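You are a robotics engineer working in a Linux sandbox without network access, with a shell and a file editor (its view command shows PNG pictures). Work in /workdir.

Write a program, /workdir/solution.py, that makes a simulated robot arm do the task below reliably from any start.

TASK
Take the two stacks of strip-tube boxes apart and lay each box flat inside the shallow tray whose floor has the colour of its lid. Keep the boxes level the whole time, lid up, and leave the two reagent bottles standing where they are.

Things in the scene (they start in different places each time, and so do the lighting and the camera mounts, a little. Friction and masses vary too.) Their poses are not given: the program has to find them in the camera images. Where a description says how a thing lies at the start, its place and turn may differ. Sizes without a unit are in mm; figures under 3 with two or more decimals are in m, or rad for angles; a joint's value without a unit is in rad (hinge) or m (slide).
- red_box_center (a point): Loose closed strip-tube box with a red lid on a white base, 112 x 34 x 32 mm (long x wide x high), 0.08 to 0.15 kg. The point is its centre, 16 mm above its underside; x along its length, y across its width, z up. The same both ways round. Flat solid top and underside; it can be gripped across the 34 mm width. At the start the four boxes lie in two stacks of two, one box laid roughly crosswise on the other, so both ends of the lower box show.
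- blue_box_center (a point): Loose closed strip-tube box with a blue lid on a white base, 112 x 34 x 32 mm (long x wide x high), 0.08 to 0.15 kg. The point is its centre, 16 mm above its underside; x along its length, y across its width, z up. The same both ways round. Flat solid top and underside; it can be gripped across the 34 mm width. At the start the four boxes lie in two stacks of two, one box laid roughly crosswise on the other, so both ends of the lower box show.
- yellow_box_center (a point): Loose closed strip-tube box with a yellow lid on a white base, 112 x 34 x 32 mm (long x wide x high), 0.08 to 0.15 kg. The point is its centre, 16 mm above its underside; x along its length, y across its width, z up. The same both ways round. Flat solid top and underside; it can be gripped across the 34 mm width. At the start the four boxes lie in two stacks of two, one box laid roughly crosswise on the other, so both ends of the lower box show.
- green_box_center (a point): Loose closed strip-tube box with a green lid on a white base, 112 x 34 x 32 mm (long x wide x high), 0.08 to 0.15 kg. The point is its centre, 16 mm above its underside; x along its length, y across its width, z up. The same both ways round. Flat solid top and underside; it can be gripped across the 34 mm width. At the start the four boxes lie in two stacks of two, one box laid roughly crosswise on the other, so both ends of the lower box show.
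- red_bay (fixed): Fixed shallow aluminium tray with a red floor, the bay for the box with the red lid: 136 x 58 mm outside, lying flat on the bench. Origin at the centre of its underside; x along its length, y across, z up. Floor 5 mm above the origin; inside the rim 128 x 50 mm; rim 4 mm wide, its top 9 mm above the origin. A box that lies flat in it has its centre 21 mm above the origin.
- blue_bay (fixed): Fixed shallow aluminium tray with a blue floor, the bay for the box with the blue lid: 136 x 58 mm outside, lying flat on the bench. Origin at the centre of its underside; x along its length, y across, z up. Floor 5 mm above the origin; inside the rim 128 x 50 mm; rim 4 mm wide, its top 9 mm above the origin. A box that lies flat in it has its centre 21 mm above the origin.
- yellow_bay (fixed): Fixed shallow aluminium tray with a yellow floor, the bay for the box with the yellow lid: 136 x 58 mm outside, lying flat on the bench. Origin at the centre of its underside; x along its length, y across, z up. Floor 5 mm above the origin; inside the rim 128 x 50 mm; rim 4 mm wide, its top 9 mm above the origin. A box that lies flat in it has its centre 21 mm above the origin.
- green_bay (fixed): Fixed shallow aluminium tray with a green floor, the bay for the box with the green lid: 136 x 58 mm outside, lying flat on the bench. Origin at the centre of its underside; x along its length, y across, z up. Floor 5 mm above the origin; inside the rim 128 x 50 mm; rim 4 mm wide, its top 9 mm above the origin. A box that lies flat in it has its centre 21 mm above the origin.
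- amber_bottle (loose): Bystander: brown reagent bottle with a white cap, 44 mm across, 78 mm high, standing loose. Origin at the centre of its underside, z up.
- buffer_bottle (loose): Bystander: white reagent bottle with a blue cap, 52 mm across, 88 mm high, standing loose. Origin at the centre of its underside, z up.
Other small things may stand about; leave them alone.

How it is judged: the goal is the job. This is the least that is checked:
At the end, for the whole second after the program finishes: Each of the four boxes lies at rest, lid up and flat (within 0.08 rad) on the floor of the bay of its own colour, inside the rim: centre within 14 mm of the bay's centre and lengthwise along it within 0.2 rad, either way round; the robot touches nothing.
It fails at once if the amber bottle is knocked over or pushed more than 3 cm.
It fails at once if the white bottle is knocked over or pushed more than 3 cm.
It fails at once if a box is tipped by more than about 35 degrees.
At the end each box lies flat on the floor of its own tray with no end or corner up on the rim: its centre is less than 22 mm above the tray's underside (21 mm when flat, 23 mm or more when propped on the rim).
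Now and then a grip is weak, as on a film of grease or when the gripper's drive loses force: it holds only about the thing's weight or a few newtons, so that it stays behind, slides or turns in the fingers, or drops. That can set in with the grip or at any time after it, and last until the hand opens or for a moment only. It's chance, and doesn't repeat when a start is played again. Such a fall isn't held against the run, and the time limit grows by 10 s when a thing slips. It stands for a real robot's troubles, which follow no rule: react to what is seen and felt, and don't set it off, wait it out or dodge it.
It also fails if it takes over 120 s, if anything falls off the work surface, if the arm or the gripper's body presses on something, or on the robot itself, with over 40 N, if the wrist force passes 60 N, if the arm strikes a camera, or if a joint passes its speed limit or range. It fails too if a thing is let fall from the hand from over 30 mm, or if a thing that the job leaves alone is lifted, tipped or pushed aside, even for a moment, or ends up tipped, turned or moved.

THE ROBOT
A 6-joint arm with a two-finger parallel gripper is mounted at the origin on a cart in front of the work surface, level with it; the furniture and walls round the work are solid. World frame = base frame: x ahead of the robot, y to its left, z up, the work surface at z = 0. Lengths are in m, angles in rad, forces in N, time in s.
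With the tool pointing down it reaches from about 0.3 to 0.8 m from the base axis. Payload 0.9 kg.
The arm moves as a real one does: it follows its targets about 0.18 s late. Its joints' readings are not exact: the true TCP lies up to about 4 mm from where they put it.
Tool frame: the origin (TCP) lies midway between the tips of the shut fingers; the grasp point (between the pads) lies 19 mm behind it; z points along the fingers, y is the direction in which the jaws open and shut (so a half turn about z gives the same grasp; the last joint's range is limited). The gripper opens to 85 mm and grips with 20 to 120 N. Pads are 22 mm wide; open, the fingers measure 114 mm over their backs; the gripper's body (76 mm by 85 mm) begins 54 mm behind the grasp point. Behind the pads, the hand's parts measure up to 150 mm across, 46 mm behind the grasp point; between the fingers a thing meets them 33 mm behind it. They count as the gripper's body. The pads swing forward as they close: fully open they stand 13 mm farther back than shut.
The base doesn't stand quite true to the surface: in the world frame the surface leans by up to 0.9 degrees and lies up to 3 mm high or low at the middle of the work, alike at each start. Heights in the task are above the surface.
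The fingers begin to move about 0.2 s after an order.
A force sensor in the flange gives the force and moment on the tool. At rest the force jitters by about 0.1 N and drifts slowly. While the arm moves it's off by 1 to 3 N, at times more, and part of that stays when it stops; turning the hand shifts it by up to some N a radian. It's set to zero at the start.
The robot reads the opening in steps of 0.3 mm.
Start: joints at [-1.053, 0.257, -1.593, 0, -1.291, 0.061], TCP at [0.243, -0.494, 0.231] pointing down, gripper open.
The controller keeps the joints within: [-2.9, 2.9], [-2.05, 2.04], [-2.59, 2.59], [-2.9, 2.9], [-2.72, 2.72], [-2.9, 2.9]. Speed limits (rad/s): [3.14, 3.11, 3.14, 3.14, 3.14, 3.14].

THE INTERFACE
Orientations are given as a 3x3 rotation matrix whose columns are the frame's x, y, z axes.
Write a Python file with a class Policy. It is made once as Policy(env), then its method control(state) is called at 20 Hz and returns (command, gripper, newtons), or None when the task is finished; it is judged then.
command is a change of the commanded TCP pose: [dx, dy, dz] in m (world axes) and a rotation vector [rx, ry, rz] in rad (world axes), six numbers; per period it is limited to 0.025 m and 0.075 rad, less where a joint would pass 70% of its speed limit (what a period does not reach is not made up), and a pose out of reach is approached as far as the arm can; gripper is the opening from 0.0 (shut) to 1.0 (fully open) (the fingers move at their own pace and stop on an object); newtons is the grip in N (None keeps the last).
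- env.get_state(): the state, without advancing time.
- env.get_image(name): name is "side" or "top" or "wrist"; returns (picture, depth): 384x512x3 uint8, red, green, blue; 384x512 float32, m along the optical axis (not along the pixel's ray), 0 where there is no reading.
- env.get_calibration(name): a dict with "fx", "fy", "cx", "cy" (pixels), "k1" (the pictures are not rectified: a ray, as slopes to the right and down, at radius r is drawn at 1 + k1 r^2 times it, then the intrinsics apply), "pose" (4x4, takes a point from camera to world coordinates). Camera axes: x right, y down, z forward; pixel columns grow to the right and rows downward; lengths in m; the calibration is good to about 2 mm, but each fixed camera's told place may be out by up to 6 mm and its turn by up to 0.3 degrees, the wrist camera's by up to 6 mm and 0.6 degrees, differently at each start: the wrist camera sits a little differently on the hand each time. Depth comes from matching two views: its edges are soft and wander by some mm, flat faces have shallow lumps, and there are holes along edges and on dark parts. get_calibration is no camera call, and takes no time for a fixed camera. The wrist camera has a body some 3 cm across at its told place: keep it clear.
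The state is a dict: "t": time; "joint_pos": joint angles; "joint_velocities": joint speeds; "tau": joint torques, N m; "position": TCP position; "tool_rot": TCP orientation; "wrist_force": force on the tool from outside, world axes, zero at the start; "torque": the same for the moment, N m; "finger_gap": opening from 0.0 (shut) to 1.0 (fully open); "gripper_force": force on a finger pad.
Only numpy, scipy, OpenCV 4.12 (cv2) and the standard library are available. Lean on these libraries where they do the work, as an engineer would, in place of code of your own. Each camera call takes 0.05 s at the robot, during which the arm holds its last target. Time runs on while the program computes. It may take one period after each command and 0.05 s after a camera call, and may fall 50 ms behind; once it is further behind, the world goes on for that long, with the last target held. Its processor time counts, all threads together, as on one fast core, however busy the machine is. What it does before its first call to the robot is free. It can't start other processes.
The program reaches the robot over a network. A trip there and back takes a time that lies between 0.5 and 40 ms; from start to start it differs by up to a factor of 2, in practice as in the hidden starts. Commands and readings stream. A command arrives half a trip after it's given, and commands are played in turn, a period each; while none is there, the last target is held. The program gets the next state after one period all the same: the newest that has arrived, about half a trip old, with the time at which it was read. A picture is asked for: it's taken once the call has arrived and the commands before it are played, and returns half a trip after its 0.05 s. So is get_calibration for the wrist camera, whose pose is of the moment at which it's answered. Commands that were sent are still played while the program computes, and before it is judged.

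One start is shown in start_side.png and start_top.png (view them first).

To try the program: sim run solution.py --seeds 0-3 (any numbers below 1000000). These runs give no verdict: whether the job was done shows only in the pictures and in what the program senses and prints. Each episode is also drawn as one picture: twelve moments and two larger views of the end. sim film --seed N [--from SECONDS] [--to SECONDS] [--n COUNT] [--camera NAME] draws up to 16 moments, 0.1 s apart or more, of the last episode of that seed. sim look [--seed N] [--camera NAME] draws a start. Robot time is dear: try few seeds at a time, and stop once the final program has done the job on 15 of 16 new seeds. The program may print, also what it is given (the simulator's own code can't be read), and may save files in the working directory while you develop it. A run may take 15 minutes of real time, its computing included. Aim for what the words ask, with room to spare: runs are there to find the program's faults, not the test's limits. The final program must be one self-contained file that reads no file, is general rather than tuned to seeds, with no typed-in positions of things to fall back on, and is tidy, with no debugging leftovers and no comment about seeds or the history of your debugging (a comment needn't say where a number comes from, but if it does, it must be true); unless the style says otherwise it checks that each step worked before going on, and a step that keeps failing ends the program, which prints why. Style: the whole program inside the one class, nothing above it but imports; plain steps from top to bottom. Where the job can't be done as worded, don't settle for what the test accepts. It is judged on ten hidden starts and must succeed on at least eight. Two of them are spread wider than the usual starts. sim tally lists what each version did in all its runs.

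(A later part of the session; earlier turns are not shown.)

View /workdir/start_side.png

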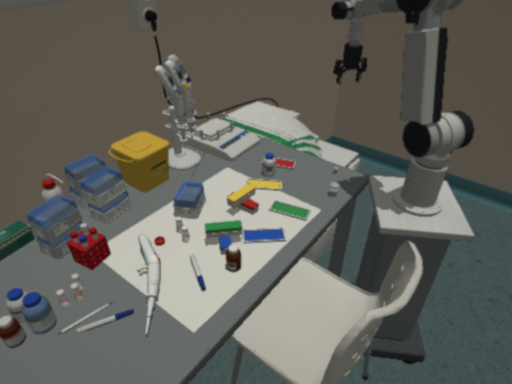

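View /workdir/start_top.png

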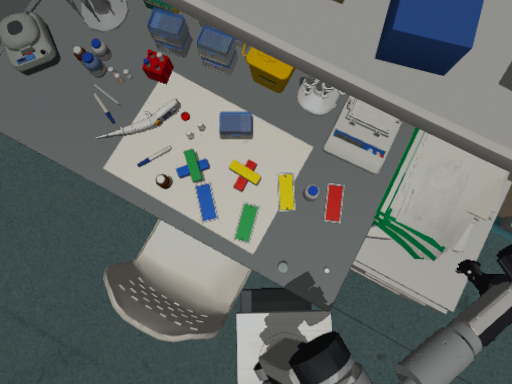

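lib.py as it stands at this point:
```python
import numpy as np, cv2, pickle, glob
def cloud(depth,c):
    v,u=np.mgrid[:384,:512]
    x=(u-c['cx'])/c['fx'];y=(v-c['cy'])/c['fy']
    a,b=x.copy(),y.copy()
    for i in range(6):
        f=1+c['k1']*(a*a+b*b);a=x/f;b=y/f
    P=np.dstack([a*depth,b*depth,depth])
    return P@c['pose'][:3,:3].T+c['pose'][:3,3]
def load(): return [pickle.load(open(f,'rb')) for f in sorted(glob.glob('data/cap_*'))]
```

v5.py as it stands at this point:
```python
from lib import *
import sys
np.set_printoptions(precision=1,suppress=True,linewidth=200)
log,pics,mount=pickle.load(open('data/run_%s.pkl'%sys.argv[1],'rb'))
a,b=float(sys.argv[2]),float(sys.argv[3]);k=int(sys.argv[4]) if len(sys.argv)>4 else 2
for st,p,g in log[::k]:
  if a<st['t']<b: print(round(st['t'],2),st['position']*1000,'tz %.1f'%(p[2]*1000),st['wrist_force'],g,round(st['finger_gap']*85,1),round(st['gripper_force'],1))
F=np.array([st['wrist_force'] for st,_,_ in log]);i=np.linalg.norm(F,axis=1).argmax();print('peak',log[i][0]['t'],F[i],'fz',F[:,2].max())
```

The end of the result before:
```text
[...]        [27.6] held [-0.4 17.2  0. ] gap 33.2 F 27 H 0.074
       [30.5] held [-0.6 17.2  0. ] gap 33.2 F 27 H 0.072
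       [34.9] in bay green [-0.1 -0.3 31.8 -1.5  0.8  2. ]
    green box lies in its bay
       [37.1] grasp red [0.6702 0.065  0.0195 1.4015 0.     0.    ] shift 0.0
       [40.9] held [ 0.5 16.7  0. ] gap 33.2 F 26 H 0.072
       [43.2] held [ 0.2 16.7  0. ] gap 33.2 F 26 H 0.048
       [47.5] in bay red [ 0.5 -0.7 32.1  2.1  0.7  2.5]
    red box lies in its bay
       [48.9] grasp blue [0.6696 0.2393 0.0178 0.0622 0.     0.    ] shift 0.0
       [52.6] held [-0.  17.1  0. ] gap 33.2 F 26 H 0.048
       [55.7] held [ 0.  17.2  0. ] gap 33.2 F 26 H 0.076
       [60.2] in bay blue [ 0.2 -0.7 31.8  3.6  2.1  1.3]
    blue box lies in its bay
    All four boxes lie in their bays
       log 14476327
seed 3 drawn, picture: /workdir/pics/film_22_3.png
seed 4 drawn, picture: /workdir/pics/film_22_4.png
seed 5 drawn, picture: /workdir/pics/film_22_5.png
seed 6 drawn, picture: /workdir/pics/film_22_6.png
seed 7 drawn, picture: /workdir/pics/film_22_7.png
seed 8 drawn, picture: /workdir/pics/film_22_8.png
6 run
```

```bash
cd /workdir; cat > inj.py <<'E'

Base2=Policy
class Policy(Base2):
    n=0;done=();plan=None;k=0
    def choose_route(s,c,a,b,h):
        r=super().choose_route(c,a,b,h)
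        if c not in s.done and len(s.done)<3:
            s.done+=(c,); s.plan=(a.copy(),b.copy(),np.random.default_rng().uniform(.05,.75))
        return r
    def control(s,st):
        r=super().control(st)
        if r is None: return r
        if s.plan:
            a,b,f=s.plan
            if s.distance(s.target,a)>f*s.distance(a,b): s.plan=None;s.k=4;s.say('INJECT',round(f,2))
        if s.k: s.k-=1; return r[0],.45,r[2]
        return r
    def lies_in_bay(s,c):
        if s.tilt(s.boxes[c])>.03: s.say('tilted',s.boxes[c])
        return super().lies_in_bay(c)
E
cat solution.py hook.py inj.py > devinj.py; sim run devinj.py --seeds 9-12 | grep -v held
```

```text
seed 9: ran (42.55 s, 0.46 s of it while the program computed)
  peaks (forces smoothed over 0.04 s; joint_speed as a share of its limit): {'wrist_N': 7.54, 'joint_speed': 0.43}
  printed:
       [4.5] mount err [ 1.5157 -2.9066]
       [11.0] grasp yellow [ 0.7154 -0.0281  0.0524 -0.7664  0.      0.    ] shift 0.0
       [15.7] INJECT 0.34
    yellow box dropped on the way
    yellow box is not below the hand: looking from above
    yellow box is not below the hand: looking from above
    yellow box is not below the hand: looking from above
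    yellow box is not below the hand: looking from above
    yellow box is not below the hand: looking from above
    Stopped: the yellow box is nowhere to be seen lid up
       log 14537926
seed 10: ran (51.69 s, 0.47 s of it while the program computed)
  peaks (forces smoothed over 0.04 s; joint_speed as a share of its limit): {'wrist_N': 6.19, 'joint_speed': 0.38}
  printed:
       [4.8] mount err [-2.7591  4.293 ]
       [11.6] grasp green [0.6982 0.0131 0.0476 0.9494 0.     0.    ] shift 0.0
       [16.8] INJECT 0.67
    green box dropped on the way
    green box is not below the hand: looking from above
    green box is not below the hand: looking from above
    green box is not below the hand: looking from above
    green box is not below the hand: looking from above
    green box is not below the hand: looking from above
    Stopped: the green box is nowhere to be seen lid up
       log 14553014
seed 11: ran (40.93 s, 0.56 s of it while the program computed)
  peaks (forces smoothed over 0.04 s; joint_speed as a share of its limit): {'wrist_N': 6.96, 'joint_speed': 0.41}
  printed:
       [4.4] mount err [-4.0007 -3.0686]
       [11.4] grasp yellow [ 0.6962 -0.0405  0.0491 -0.8858  0.      0.    ] shift 0.0
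       [16.0] INJECT 0.36
    yellow box dropped on the way
    yellow box is not below the hand: looking from above
    yellow box is not below the hand: looking from above
    yellow box is not below the hand: looking from above
    yellow box is not below the hand: looking from above
    yellow box is not below the hand: looking from above
    Stopped: the yellow box is nowhere to be seen lid up
       log 14533682
seed 12: ran (85.6 s, 0.29 s of it while the program computed)
  peaks (forces smoothed over 0.04 s; joint_speed as a share of its limit): {'wrist_N': 13.39, 'joint_speed': 0.4}
  printed:
       [4.7] mount err [2.2529 0.4761]
       [11.4] grasp green [ 0.6691 -0.0282  0.0535  0.3685  0.      0.    ] shift 0.0
       [16.2] INJECT 0.66
    green box dropped on the way
       [19.5] grasp green [0.4957 0.0252 0.0277 0.0274 0.     0.    ] shift 0.0
       [28.9] in bay green [-0.3 -0.7 31.8 -2.8  2.2  1.5]
    green box lies in its bay
       [31.2] grasp yellow [0.5993 0.3433 0.0496 1.5322 0.     0.    ] shift 0.0
       [35.9] INJECT 0.35
    yellow box dropped on the way
       [39.6] tilted [ 0.4947  0.2934  0.0421  1.1527  0.1107 -0.0508]
       [39.6] grasp yellow [ 0.4948  0.2913  0.0242  1.1527  0.1107 -0.0508] shift 0.0
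       [50.6] in bay yellow [ 0.3 -0.6 31.8  1.9  0.7  0.2]
    yellow box lies in its bay
       [52.5] grasp blue [ 0.666  -0.0261  0.0215 -1.13    0.      0.    ] shift 0.0
       [57.0] INJECT 0.13
    blue box dropped on the way
       [61.8] tilted [ 0.6157 -0.0729  0.0395 -0.911   0.0098  0.0447]
       [61.8] grasp blue [ 0.6157 -0.0729  0.0215 -0.911   0.      0.    ] shift 0.0
       [71.7] in bay blue [-0.2  0.2 31.8 -0.4  1.6  3.7]
    blue box lies in its bay
       [74.2] grasp red [0.6028 0.346  0.0177 0.026  0.     0.    ] shift 0.0
       [84.1] in bay red [-0.2 -0.7 31.9 -1.9  0.7 -0.8]
    red box lies in its bay
    All four boxes lie in their bays
       log 14574544
seed 9 drawn, picture: /workdir/pics/film_26_9.png
seed 10 drawn, picture: /workdir/pics/film_26_10.png
seed 11 drawn, picture: /workdir/pics/film_26_11.png
seed 12 drawn, picture: /workdir/pics/film_26_12.png
4 run
```

```bash
cd /workdir; cat > v8.py <<'E'
from lib import *
import sys
rows=[]
for tag in sys.argv[1:]:
    log,pics,mount=pickle.load(open('data/run_%s.pkl'%tag,'rb'))
    rows.append(np.hstack([p[2][...,::-1] for p in pics[8:11]]))
cv2.imwrite('pics/a.png',np.vstack(rows))
E
python3 v8.py 14537926 14553014 14533682; sim film --seed 9 --from 15.7 --to 17.2 --n 16 --camera wrist;
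```

View /workdir/pics/a.png

```text
picture: /workdir/pics/part_0_9.png
```

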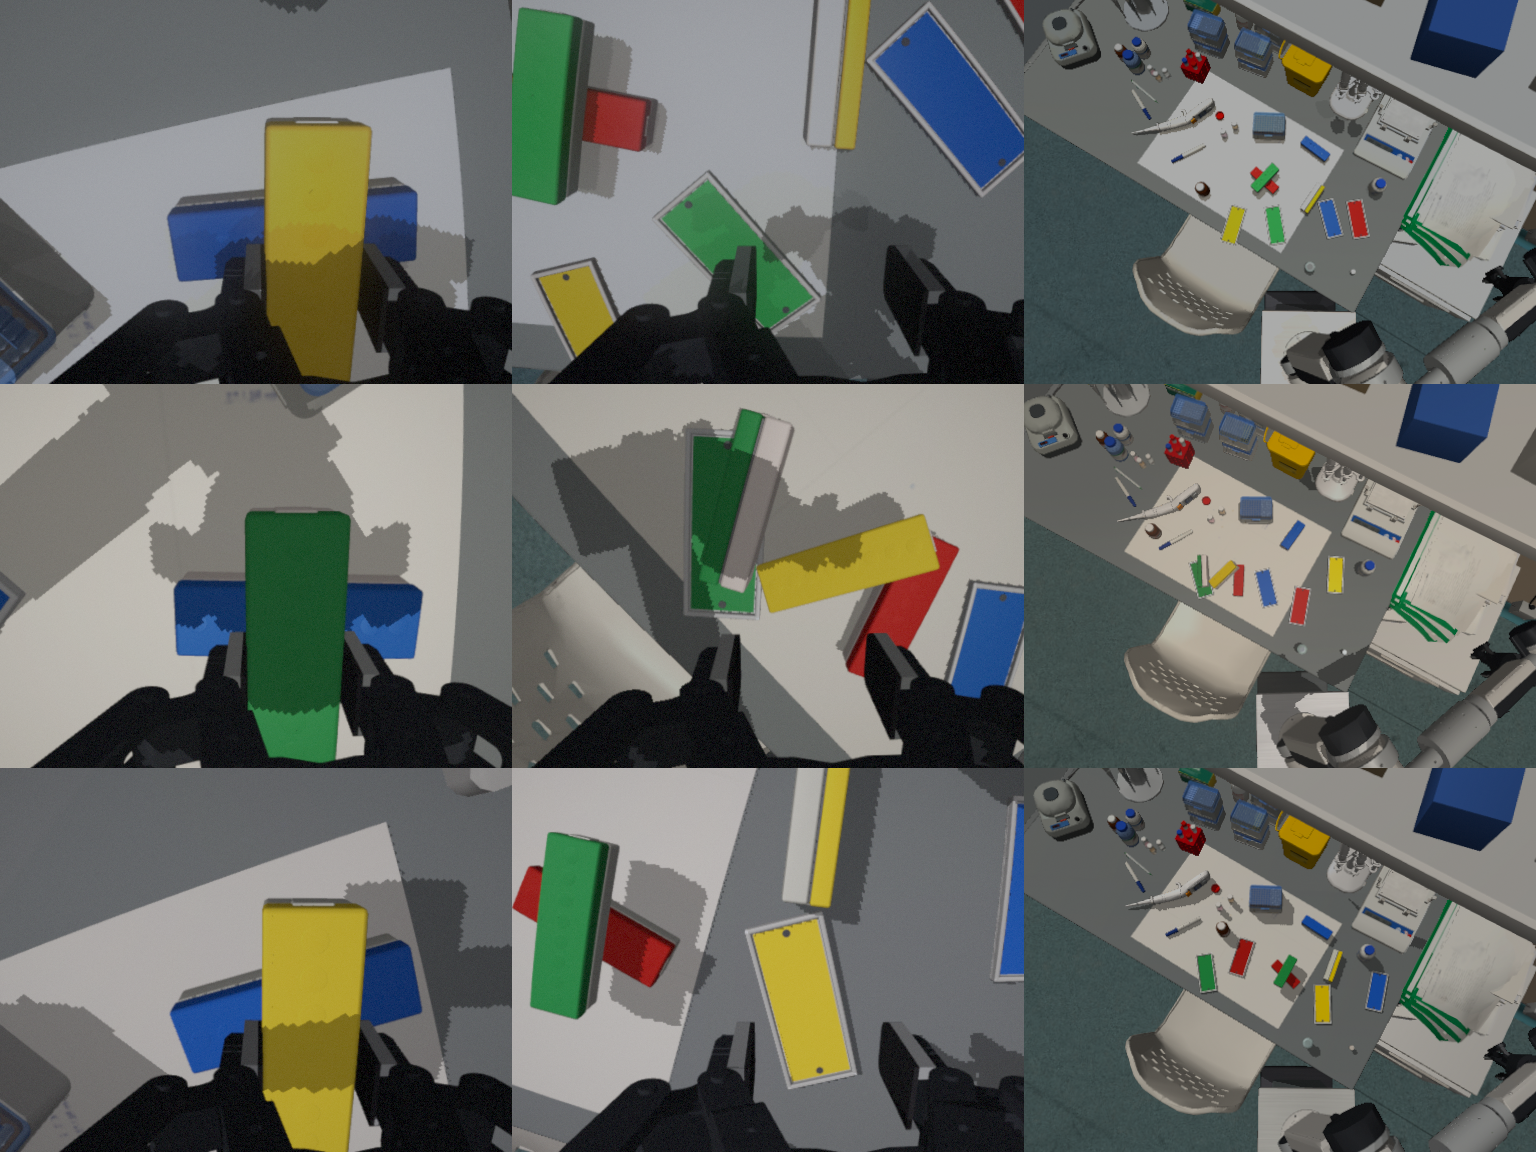

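View /workdir/pics/part_0_9.png

```bash
cd /workdir; python3 v5.py 14537926 15.5 16.8 1;  python3 v5.py 14553014 16.5 17.8 1; python3 v5.py 14447232 38.5 41 1;  python3 v5.py 14436245 51.5 54 2
```

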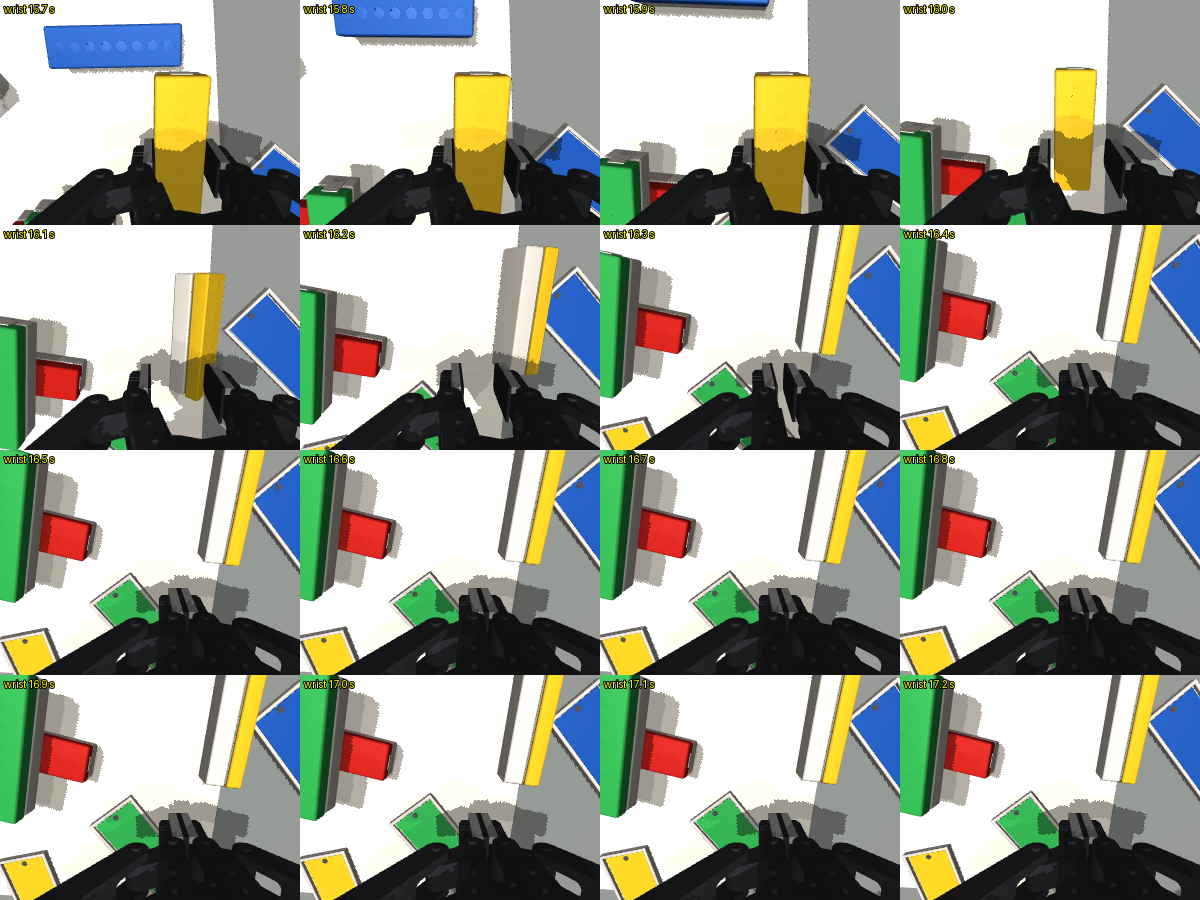

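```text
15.53 [674.4 -27.6  75.6] tz 74.4 [ 0.2  0.6 -2.8] 0.0 33.2 26.4
15.57 [662.3 -26.   76.1] tz 74.4 [ 0.6  1.4 -1.4] 0.0 33.2 26.4
15.62 [649.9 -23.8  76.7] tz 74.4 [-0.2  0.6 -0.1] 0.0 33.2 26.4
15.68 [637.4 -21.   77.1] tz 74.4 [ 0.4  1.3 -1.6] 0.0 33.2 26.4
15.72 [624.9 -17.9  77.3] tz 74.4 [ 0.2  1.1 -1.5] 0.0 33.2 26.4
15.78 [612.7 -14.3  77.5] tz 74.4 [-0.8  1.1 -0.8] 0.0 33.2 26.4
15.82 [600.7 -10.2  77.5] tz 74.4 [-0.4  0.7  0. ] 0.0 33.2 26.4
15.88 [589.2  -5.8  77.5] tz 74.4 [ 0.9 -0.9 -2. ] 0.0 33.2 26.4
15.93 [578.   -0.9  77.6] tz 74.4 [-0.3  0.3 -0.4] 0.0 35.6 0.0
15.97 [567.4   4.3  77.7] tz 74.4 [ 0.6  1.  -0.7] 0.0 38.3 0.0
16.02 [557.3  10.   77.8] tz 74.4 [-0.5  0.7 -0.8] 0.0 38.3 0.0
16.07 [547.4  16.2  77.8] tz 74.4 [-1.   0.9 -0.5] 0.0 38.3 0.0
16.12 [538.1  22.7  77.8] tz 74.4 [-0.3  2.3 -0.9] 0.0 35.9 0.0
16.18 [529.1  29.6  77.7] tz 74.4 [-0.3  1.1 -1.2] 0.0 28.8 0.0
16.23 [520.6  37.   77.7] tz 74.4 [-0.4  1.3 -1. ] 0.0 21.4 0.0
16.27 [512.6  44.8  77.7] tz 75.1 [0.  1.1 0. ] 0.0 13.9 0.0
16.32 [505.6  52.2  77.8] tz 75.1 [-1.2  1.7 -0.3] 0.0 6.2 0.0
16.38 [501.3  57.3  78.1] tz 75.1 [-0.1  2.8 -1. ] 0.0 0.6 0.0
16.43 [499.3  60.2  78.1] tz 75.1 [-0.9  1.9  0.7] 0.0 0.0 0.0
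16.48 [498.   61.6  77.6] tz 75.1 [ 0.5  2.  -0.8] 0.0 0.0 0.0
16.52 [497.   62.2  76.8] tz 75.1 [-0.2  0.7 -0.4] 0.0 0.0 0.0
16.57 [496.3  62.6  76.3] tz 75.1 [-0.3  0.3 -1.4] 0.0 0.0 0.0
16.62 [495.7  62.8  75.9] tz 75.1 [ 0.1  0.7 -1.1] 0.0 0.0 0.0
16.68 [495.4  63.   75.6] tz 75.1 [-0.4  1.2 -0.9] 0.0 0.0 0.0
16.73 [495.1  63.2  75.4] tz 75.9 [-0.2  0.6 -0.7] 0.0 0.0 0.0
16.77 [495.   63.4  75.4] tz 77.6 [-0.4  0.7 -0.5] 0.0 0.0 0.0
peak 14.1417 [-0.1  0.5  7.2] fz 7.225453630798419
16.54 [654.4 120.1  99.6] tz 97.0 [ 1.6 -2.5 -0.2] 0.0 33.2 26.8
16.59 [648.9 132.9  99.6] tz 97.0 [ 2.  -2.6 -0.3] 0.0 33.2 26.8
16.64 [643.5 145.7  99.6] tz 97.0 [ 1.8 -2.6  0.2] 0.0 33.2 26.8
16.69 [638.1 158.4  99.6] tz 97.0 [ 1.7 -2.2  0.6] 0.0 33.2 26.8
16.74 [632.6 171.2  99.6] tz 97.0 [ 1.9 -2.1 -0.6] 0.0 33.2 26.8
16.79 [627.2 184.   99.6] tz 97.0 [ 2.3 -1.4 -0.8] 0.0 33.2 26.8
16.84 [621.7 196.8  99.6] tz 97.0 [ 1.  -1.7 -0.5] 0.0 33.2 26.8
16.89 [616.2 209.6  99.6] tz 97.0 [ 1.2 -3.2 -1.3] 0.0 33.2 26.8
16.94 [610.8 222.4  99.6] tz 97.0 [ 1.7 -2.6 -1.7] 0.0 33.2 26.8
16.99 [605.3 235.1  99.7] tz 97.0 [ 1.9 -3.9 -2. ] 0.0 33.2 26.8
17.04 [599.8 247.9  99.7] tz 97.0 [ 0.6 -2.1 -0.7] 0.0 34.7 0.0
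17.09 [594.5 260.6  99.8] tz 97.0 [ 2.9 -2.4 -0.2] 0.0 38.0 0.0
17.14 [588.8 273.3  99.8] tz 97.0 [ 0.6 -2.1  1.2] 0.0 38.3 0.0
17.19 [582.8 285.7  99.8] tz 97.0 [ 1.9 -1.7  1.4] 0.0 38.3 0.0
17.24 [577.1 297.8 100.1] tz 97.0 [ 0.5 -2.4  1. ] 0.0 36.8 0.0
17.29 [572.5 309.4 101. ] tz 97.0 [-0.3 -1.  -0.2] 0.0 30.0 0.0
17.34 [568.5 319.8 101.6] tz 97.0 [-0.1 -2.3  0.2] 0.0 22.5 0.0
17.39 [565.  328.2 101.9] tz 97.0 [ 1.3 -2.6  0.6] 0.0 15.1 0.0
17.44 [562.  334.7 101.8] tz 97.0 [ 0.9 -1.8  0.2] 0.0 7.7 0.0
17.49 [559.9 339.2 101.7] tz 97.0 [ 1.2 -1.8 -1.1] 0.0 0.9 0.0
17.54 [558.5 342.  101.4] tz 97.0 [ 0.1 -1.6  0.1] 0.0 0.0 0.0
17.59 [557.9 343.4 101. ] tz 97.0 [ 0.6 -2.6  0.3] 0.0 0.0 0.0
17.64 [557.6 343.9 100.3] tz 97.0 [ 0.8 -2.2  0.4] 0.0 0.0 0.0
17.69 [557.4 344.1  99.6] tz 97.0 [ 0.4 -2.4  0.1] 0.0 0.0 0.0
17.74 [557.3 344.2  99. ] tz 97.0 [ 0.9 -2.9  0.1] 0.0 0.0 0.0
17.79 [557.2 344.2  98.6] tz 97.0 [ 1.1 -2.2 -0.2] 0.0 0.0 0.0
peak 14.4083 [ 1.3 -2.   6.8] fz 6.812665773397532
38.52 [691.9  24.9  21.1] tz 20.3 [-2.3 -1.9  7.6] 0.0 33.2 27.7
38.58 [691.9  24.9  21.1] tz 20.3 [-2.3 -1.5  7.2] 0.0 33.2 27.6
38.62 [691.9  24.9  21.1] tz 20.9 [-2.8 -1.4  7.4] 0.0 33.2 27.6
38.67 [691.9  24.9  21.1] tz 22.3 [-2.3 -1.8  7.1] 0.0 33.2 27.6
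38.73 [691.9  24.9  21.1] tz 24.3 [-2.5 -1.8  7.2] 0.0 33.2 27.6
38.77 [691.9  24.9  21.1] tz 26.3 [-2.2 -1.6  7.2] 0.0 33.2 27.6
38.83 [692.   24.9  21.1] tz 28.3 [-2.3 -1.7  7.6] 0.0 33.2 27.6
38.88 [691.9  24.9  21.1] tz 30.3 [-0.9 -1.4  5.5] 0.0 33.2 27.4
38.92 [691.2  24.9  21.2] tz 31.6 [-3.  -1.1 -2.4] 0.0 33.2 26.6
38.98 [690.1  24.8  21.9] tz 32.3 [-2.4 -0.4 -1.6] 0.0 33.2 26.6
39.02 [689.6  24.7  23.3] tz 32.3 [-2.6 -1.1 -1.8] 0.0 33.2 26.6
39.08 [689.5  24.7  25.2] tz 32.3 [-1.3 -0.3 -1.3] 0.0 33.2 26.6
39.12 [689.5  24.7  27. ] tz 32.3 [-1.3 -0.2 -1.9] 0.0 33.2 26.6
39.17 [689.6  24.7  28.5] tz 32.3 [-1.6 -1.2 -1.6] 0.0 33.2 26.6
39.23 [690.   24.8  29.7] tz 32.3 [-2.2 -0.6 -2.5] 0.0 33.2 26.6
39.27 [690.4  24.8  30.5] tz 32.3 [-1.8  0.2 -2.4] 0.0 33.2 26.6
39.33 [690.7  24.8  31.2] tz 32.3 [-1.5 -0.3 -2. ] 0.0 33.2 26.6
39.45 [691.1  24.9  31.9] tz 33.3 [-1.8 -0.3 -2.4] 0.0 33.2 26.6
39.5 [691.2  24.9  32.1] tz 35.3 [-2.1  0.3 -2.9] 0.0 33.2 26.4
39.55 [691.2  24.9  32.5] tz 38.4 [-2.  -0.1 -2.3] 0.0 33.2 21.0
39.6 [691.3  24.9  33.3] tz 41.4 [-2.4 -0.8 -1.9] 0.0 33.5 9.3
39.65 [691.3  24.9  34.7] tz 44.4 [-1.4  0.2 -1.1] 0.0 31.7 0.0
39.7 [691.5  24.9  36.9] tz 47.5 [-2.3 -0.9 -1. ] 0.0 23.7 0.0
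39.75 [691.6  24.9  39.5] tz 37.5 [-2.3 -0.7 -0.6] 0.0 15.7 0.0
39.8 [691.9  24.9  42.1] tz 39.5 [-2.8 -0.9 -0.8] 0.0 7.7 0.0
39.85 [692.4  25.   43.1] tz 39.5 [-2.1 -0.7 -0.5] 0.0 0.9 0.0
39.9 [692.4  25.   43.1] tz 39.5 [-2.2 -0.7 -1. ] 0.0 0.0 0.0
39.95 [692.3  25.   43.1] tz 39.5 [-2.6 -0.9 -0.9] 0.0 0.0 0.0
40.0 [692.3  25.   43.1] tz 39.5 [-2.8 -0.8 -1.2] 0.0 0.0 0.0
40.05 [692.3  25.   43.1] tz 42.5 [-2.7 -0.9 -1. ] 0.0 0.0 0.0
40.1 [692.3  25.   43.1] tz 41.9 [-2.4 -1.3 -1.1] 0.0 0.0 0.0
40.15 [692.4  25.   43.1] tz 41.3 [-2.6 -1.2 -0.9] 0.0 0.0 0.0
40.2 [692.5  25.   42.7] tz 40.7 [-2.6 -1.3 -0.3] 0.0 0.0 0.0
40.25 [692.5  25.   42. ] tz 40.1 [-2.4 -0.8 -0.5] 0.0 0.0 0.0
40.3 [692.4  25.   41.1] tz 39.5 [-2.5 -0.1 -1.1] 0.0 0.0 0.0
40.35 [692.3  25.   40.1] tz 39.5 [-2.5 -1.3 -1.3] 0.0 0.0 0.0
40.4 [692.1  24.9  39.2] tz 39.5 [-2.2 -1.  -0.8] 0.0 0.0 0.0
40.45 [692.   24.9  38.5] tz 39.5 [-1.8 -1.1 -0.5] 0.0 0.0 0.0
40.5 [692.   24.8  38. ] tz 39.5 [-1.7 -1.4 -0.7] 0.0 0.0 0.0
40.55 [692.   24.7  37.7] tz 40.4 [-2.6 -1.4 -0.9] 0.0 0.0 0.0
40.6 [692.   24.7  37.5] tz 42.0 [-2.2 -0.9 -0.5] 0.0 0.0 0.0
40.65 [692.   24.7  37.5] tz 44.5 [-2.3 -0.8 -0.1] 0.0 0.0 0.0
40.7 [692.   24.7  37.5] tz 47.0 [-2.4 -0.9 -0.2] 0.0 0.0 0.0
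40.75 [692.   24.7  37.5] tz 49.5 [-2.3 -1.1 -0.3] 0.0 0.0 0.0
40.8 [691.4  24.6  37.6] tz 52.0 [-2.  -0.8 -0.6] 0.0 0.0 0.0
40.85 [690.4  24.5  38.2] tz 53.7 [-2.3  0.2 -0.2] 0.0 0.0 0.0
40.9 [689.7  24.5  39.9] tz 54.5 [-2.6 -0.9 -2. ] 0.0 0.0 0.0
40.95 [689.4  24.4  42.2] tz 54.5 [-0.9 -0.9 -1.1] 0.048 0.0 0.0
peak 60.1583 [-4.2  0.6 11. ] fz 11.221561924964696
51.57 [614.1 231.1  21. ] tz 25.7 [-1.6 -2.3 -1.4] 0.0 33.2 25.0
51.67 [614.2 231.1  23.3] tz 25.7 [-0.9 -2.6 -0.1] 0.0 33.2 25.0
51.77 [614.8 231.4  24.6] tz 25.7 [-1.  -1.8 -1.1] 0.0 33.2 25.0
51.96 [615.5 231.7  25.6] tz 26.6 [-2.2 -2.5 -0.7] 0.0 33.2 25.0
52.06 [615.6 231.7  26. ] tz 31.2 [-1.9 -2.6 -1.1] 0.0 33.2 25.0
52.16 [615.5 231.7  27.9] tz 36.7 [-1.7 -2.8 -1.2] 0.0 33.2 25.0
52.26 [615.7 231.8  32. ] tz 41.3 [-1.3 -3.6 -1.4] 0.0 33.2 25.0
52.36 [616.  231.9  37.1] tz 42.2 [-0.8 -2.7 -1. ] 0.0 33.2 25.0
52.46 [616.2 232.   41.1] tz 42.2 [-1.1 -3.  -2.4] 0.0 33.2 25.0
52.56 [612.8 232.7  43.6] tz 42.2 [-1.3 -4.1 -1.3] 0.0 33.2 25.0
52.66 [600.4 234.8  43.1] tz 42.2 [-0.6 -2.9 -1.4] 0.0 33.2 25.0
52.76 [581.5 239.3  43.2] tz 42.2 [-2.3 -3.1 -1.5] 0.0 33.2 25.0
52.86 [558.3 245.1  43.8] tz 42.2 [-0.2 -2.1 -1.1] 0.0 33.2 25.0
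52.96 [533.3 251.2  44.2] tz 42.2 [-1.2 -1.8 -1.7] 0.0 33.2 25.0
53.06 [508.  257.2  44.5] tz 42.2 [-1.7 -3.7 -2. ] 0.0 33.2 25.0
53.16 [486.3 262.2  44.8] tz 42.2 [-1.6 -2.4 -1.5] 0.0 33.2 25.4
53.26 [471.3 265.6  45. ] tz 42.2 [-2.  -1.9 -0.2] 0.0 33.5 7.9
53.36 [463.9 267.2  44.7] tz 42.2 [-1.  -2.5 -0.6] 0.0 32.9 32.5
53.46 [460.9 267.4  43.7] tz 42.2 [-1.6 -3.2 -0.2] 0.0 32.9 32.5
53.56 [459.6 267.1  42.9] tz 42.2 [-1.4 -2.4 -0.6] 0.0 32.9 32.5
53.66 [459.  267.   42.7] tz 42.2 [-1.4 -2.  -0.2] 0.0 32.9 32.5
53.84 [458.7 267.2  42.7] tz 42.6 [-0.8 -2.2  0.1] 0.0 32.9 32.5
53.94 [458.6 267.2  42.8] tz 42.9 [-1.2 -2.   0.2] 0.0 32.9 32.5
peak 32.9167 [-2.3 -1.3 13.7] fz 13.745478431911996
```

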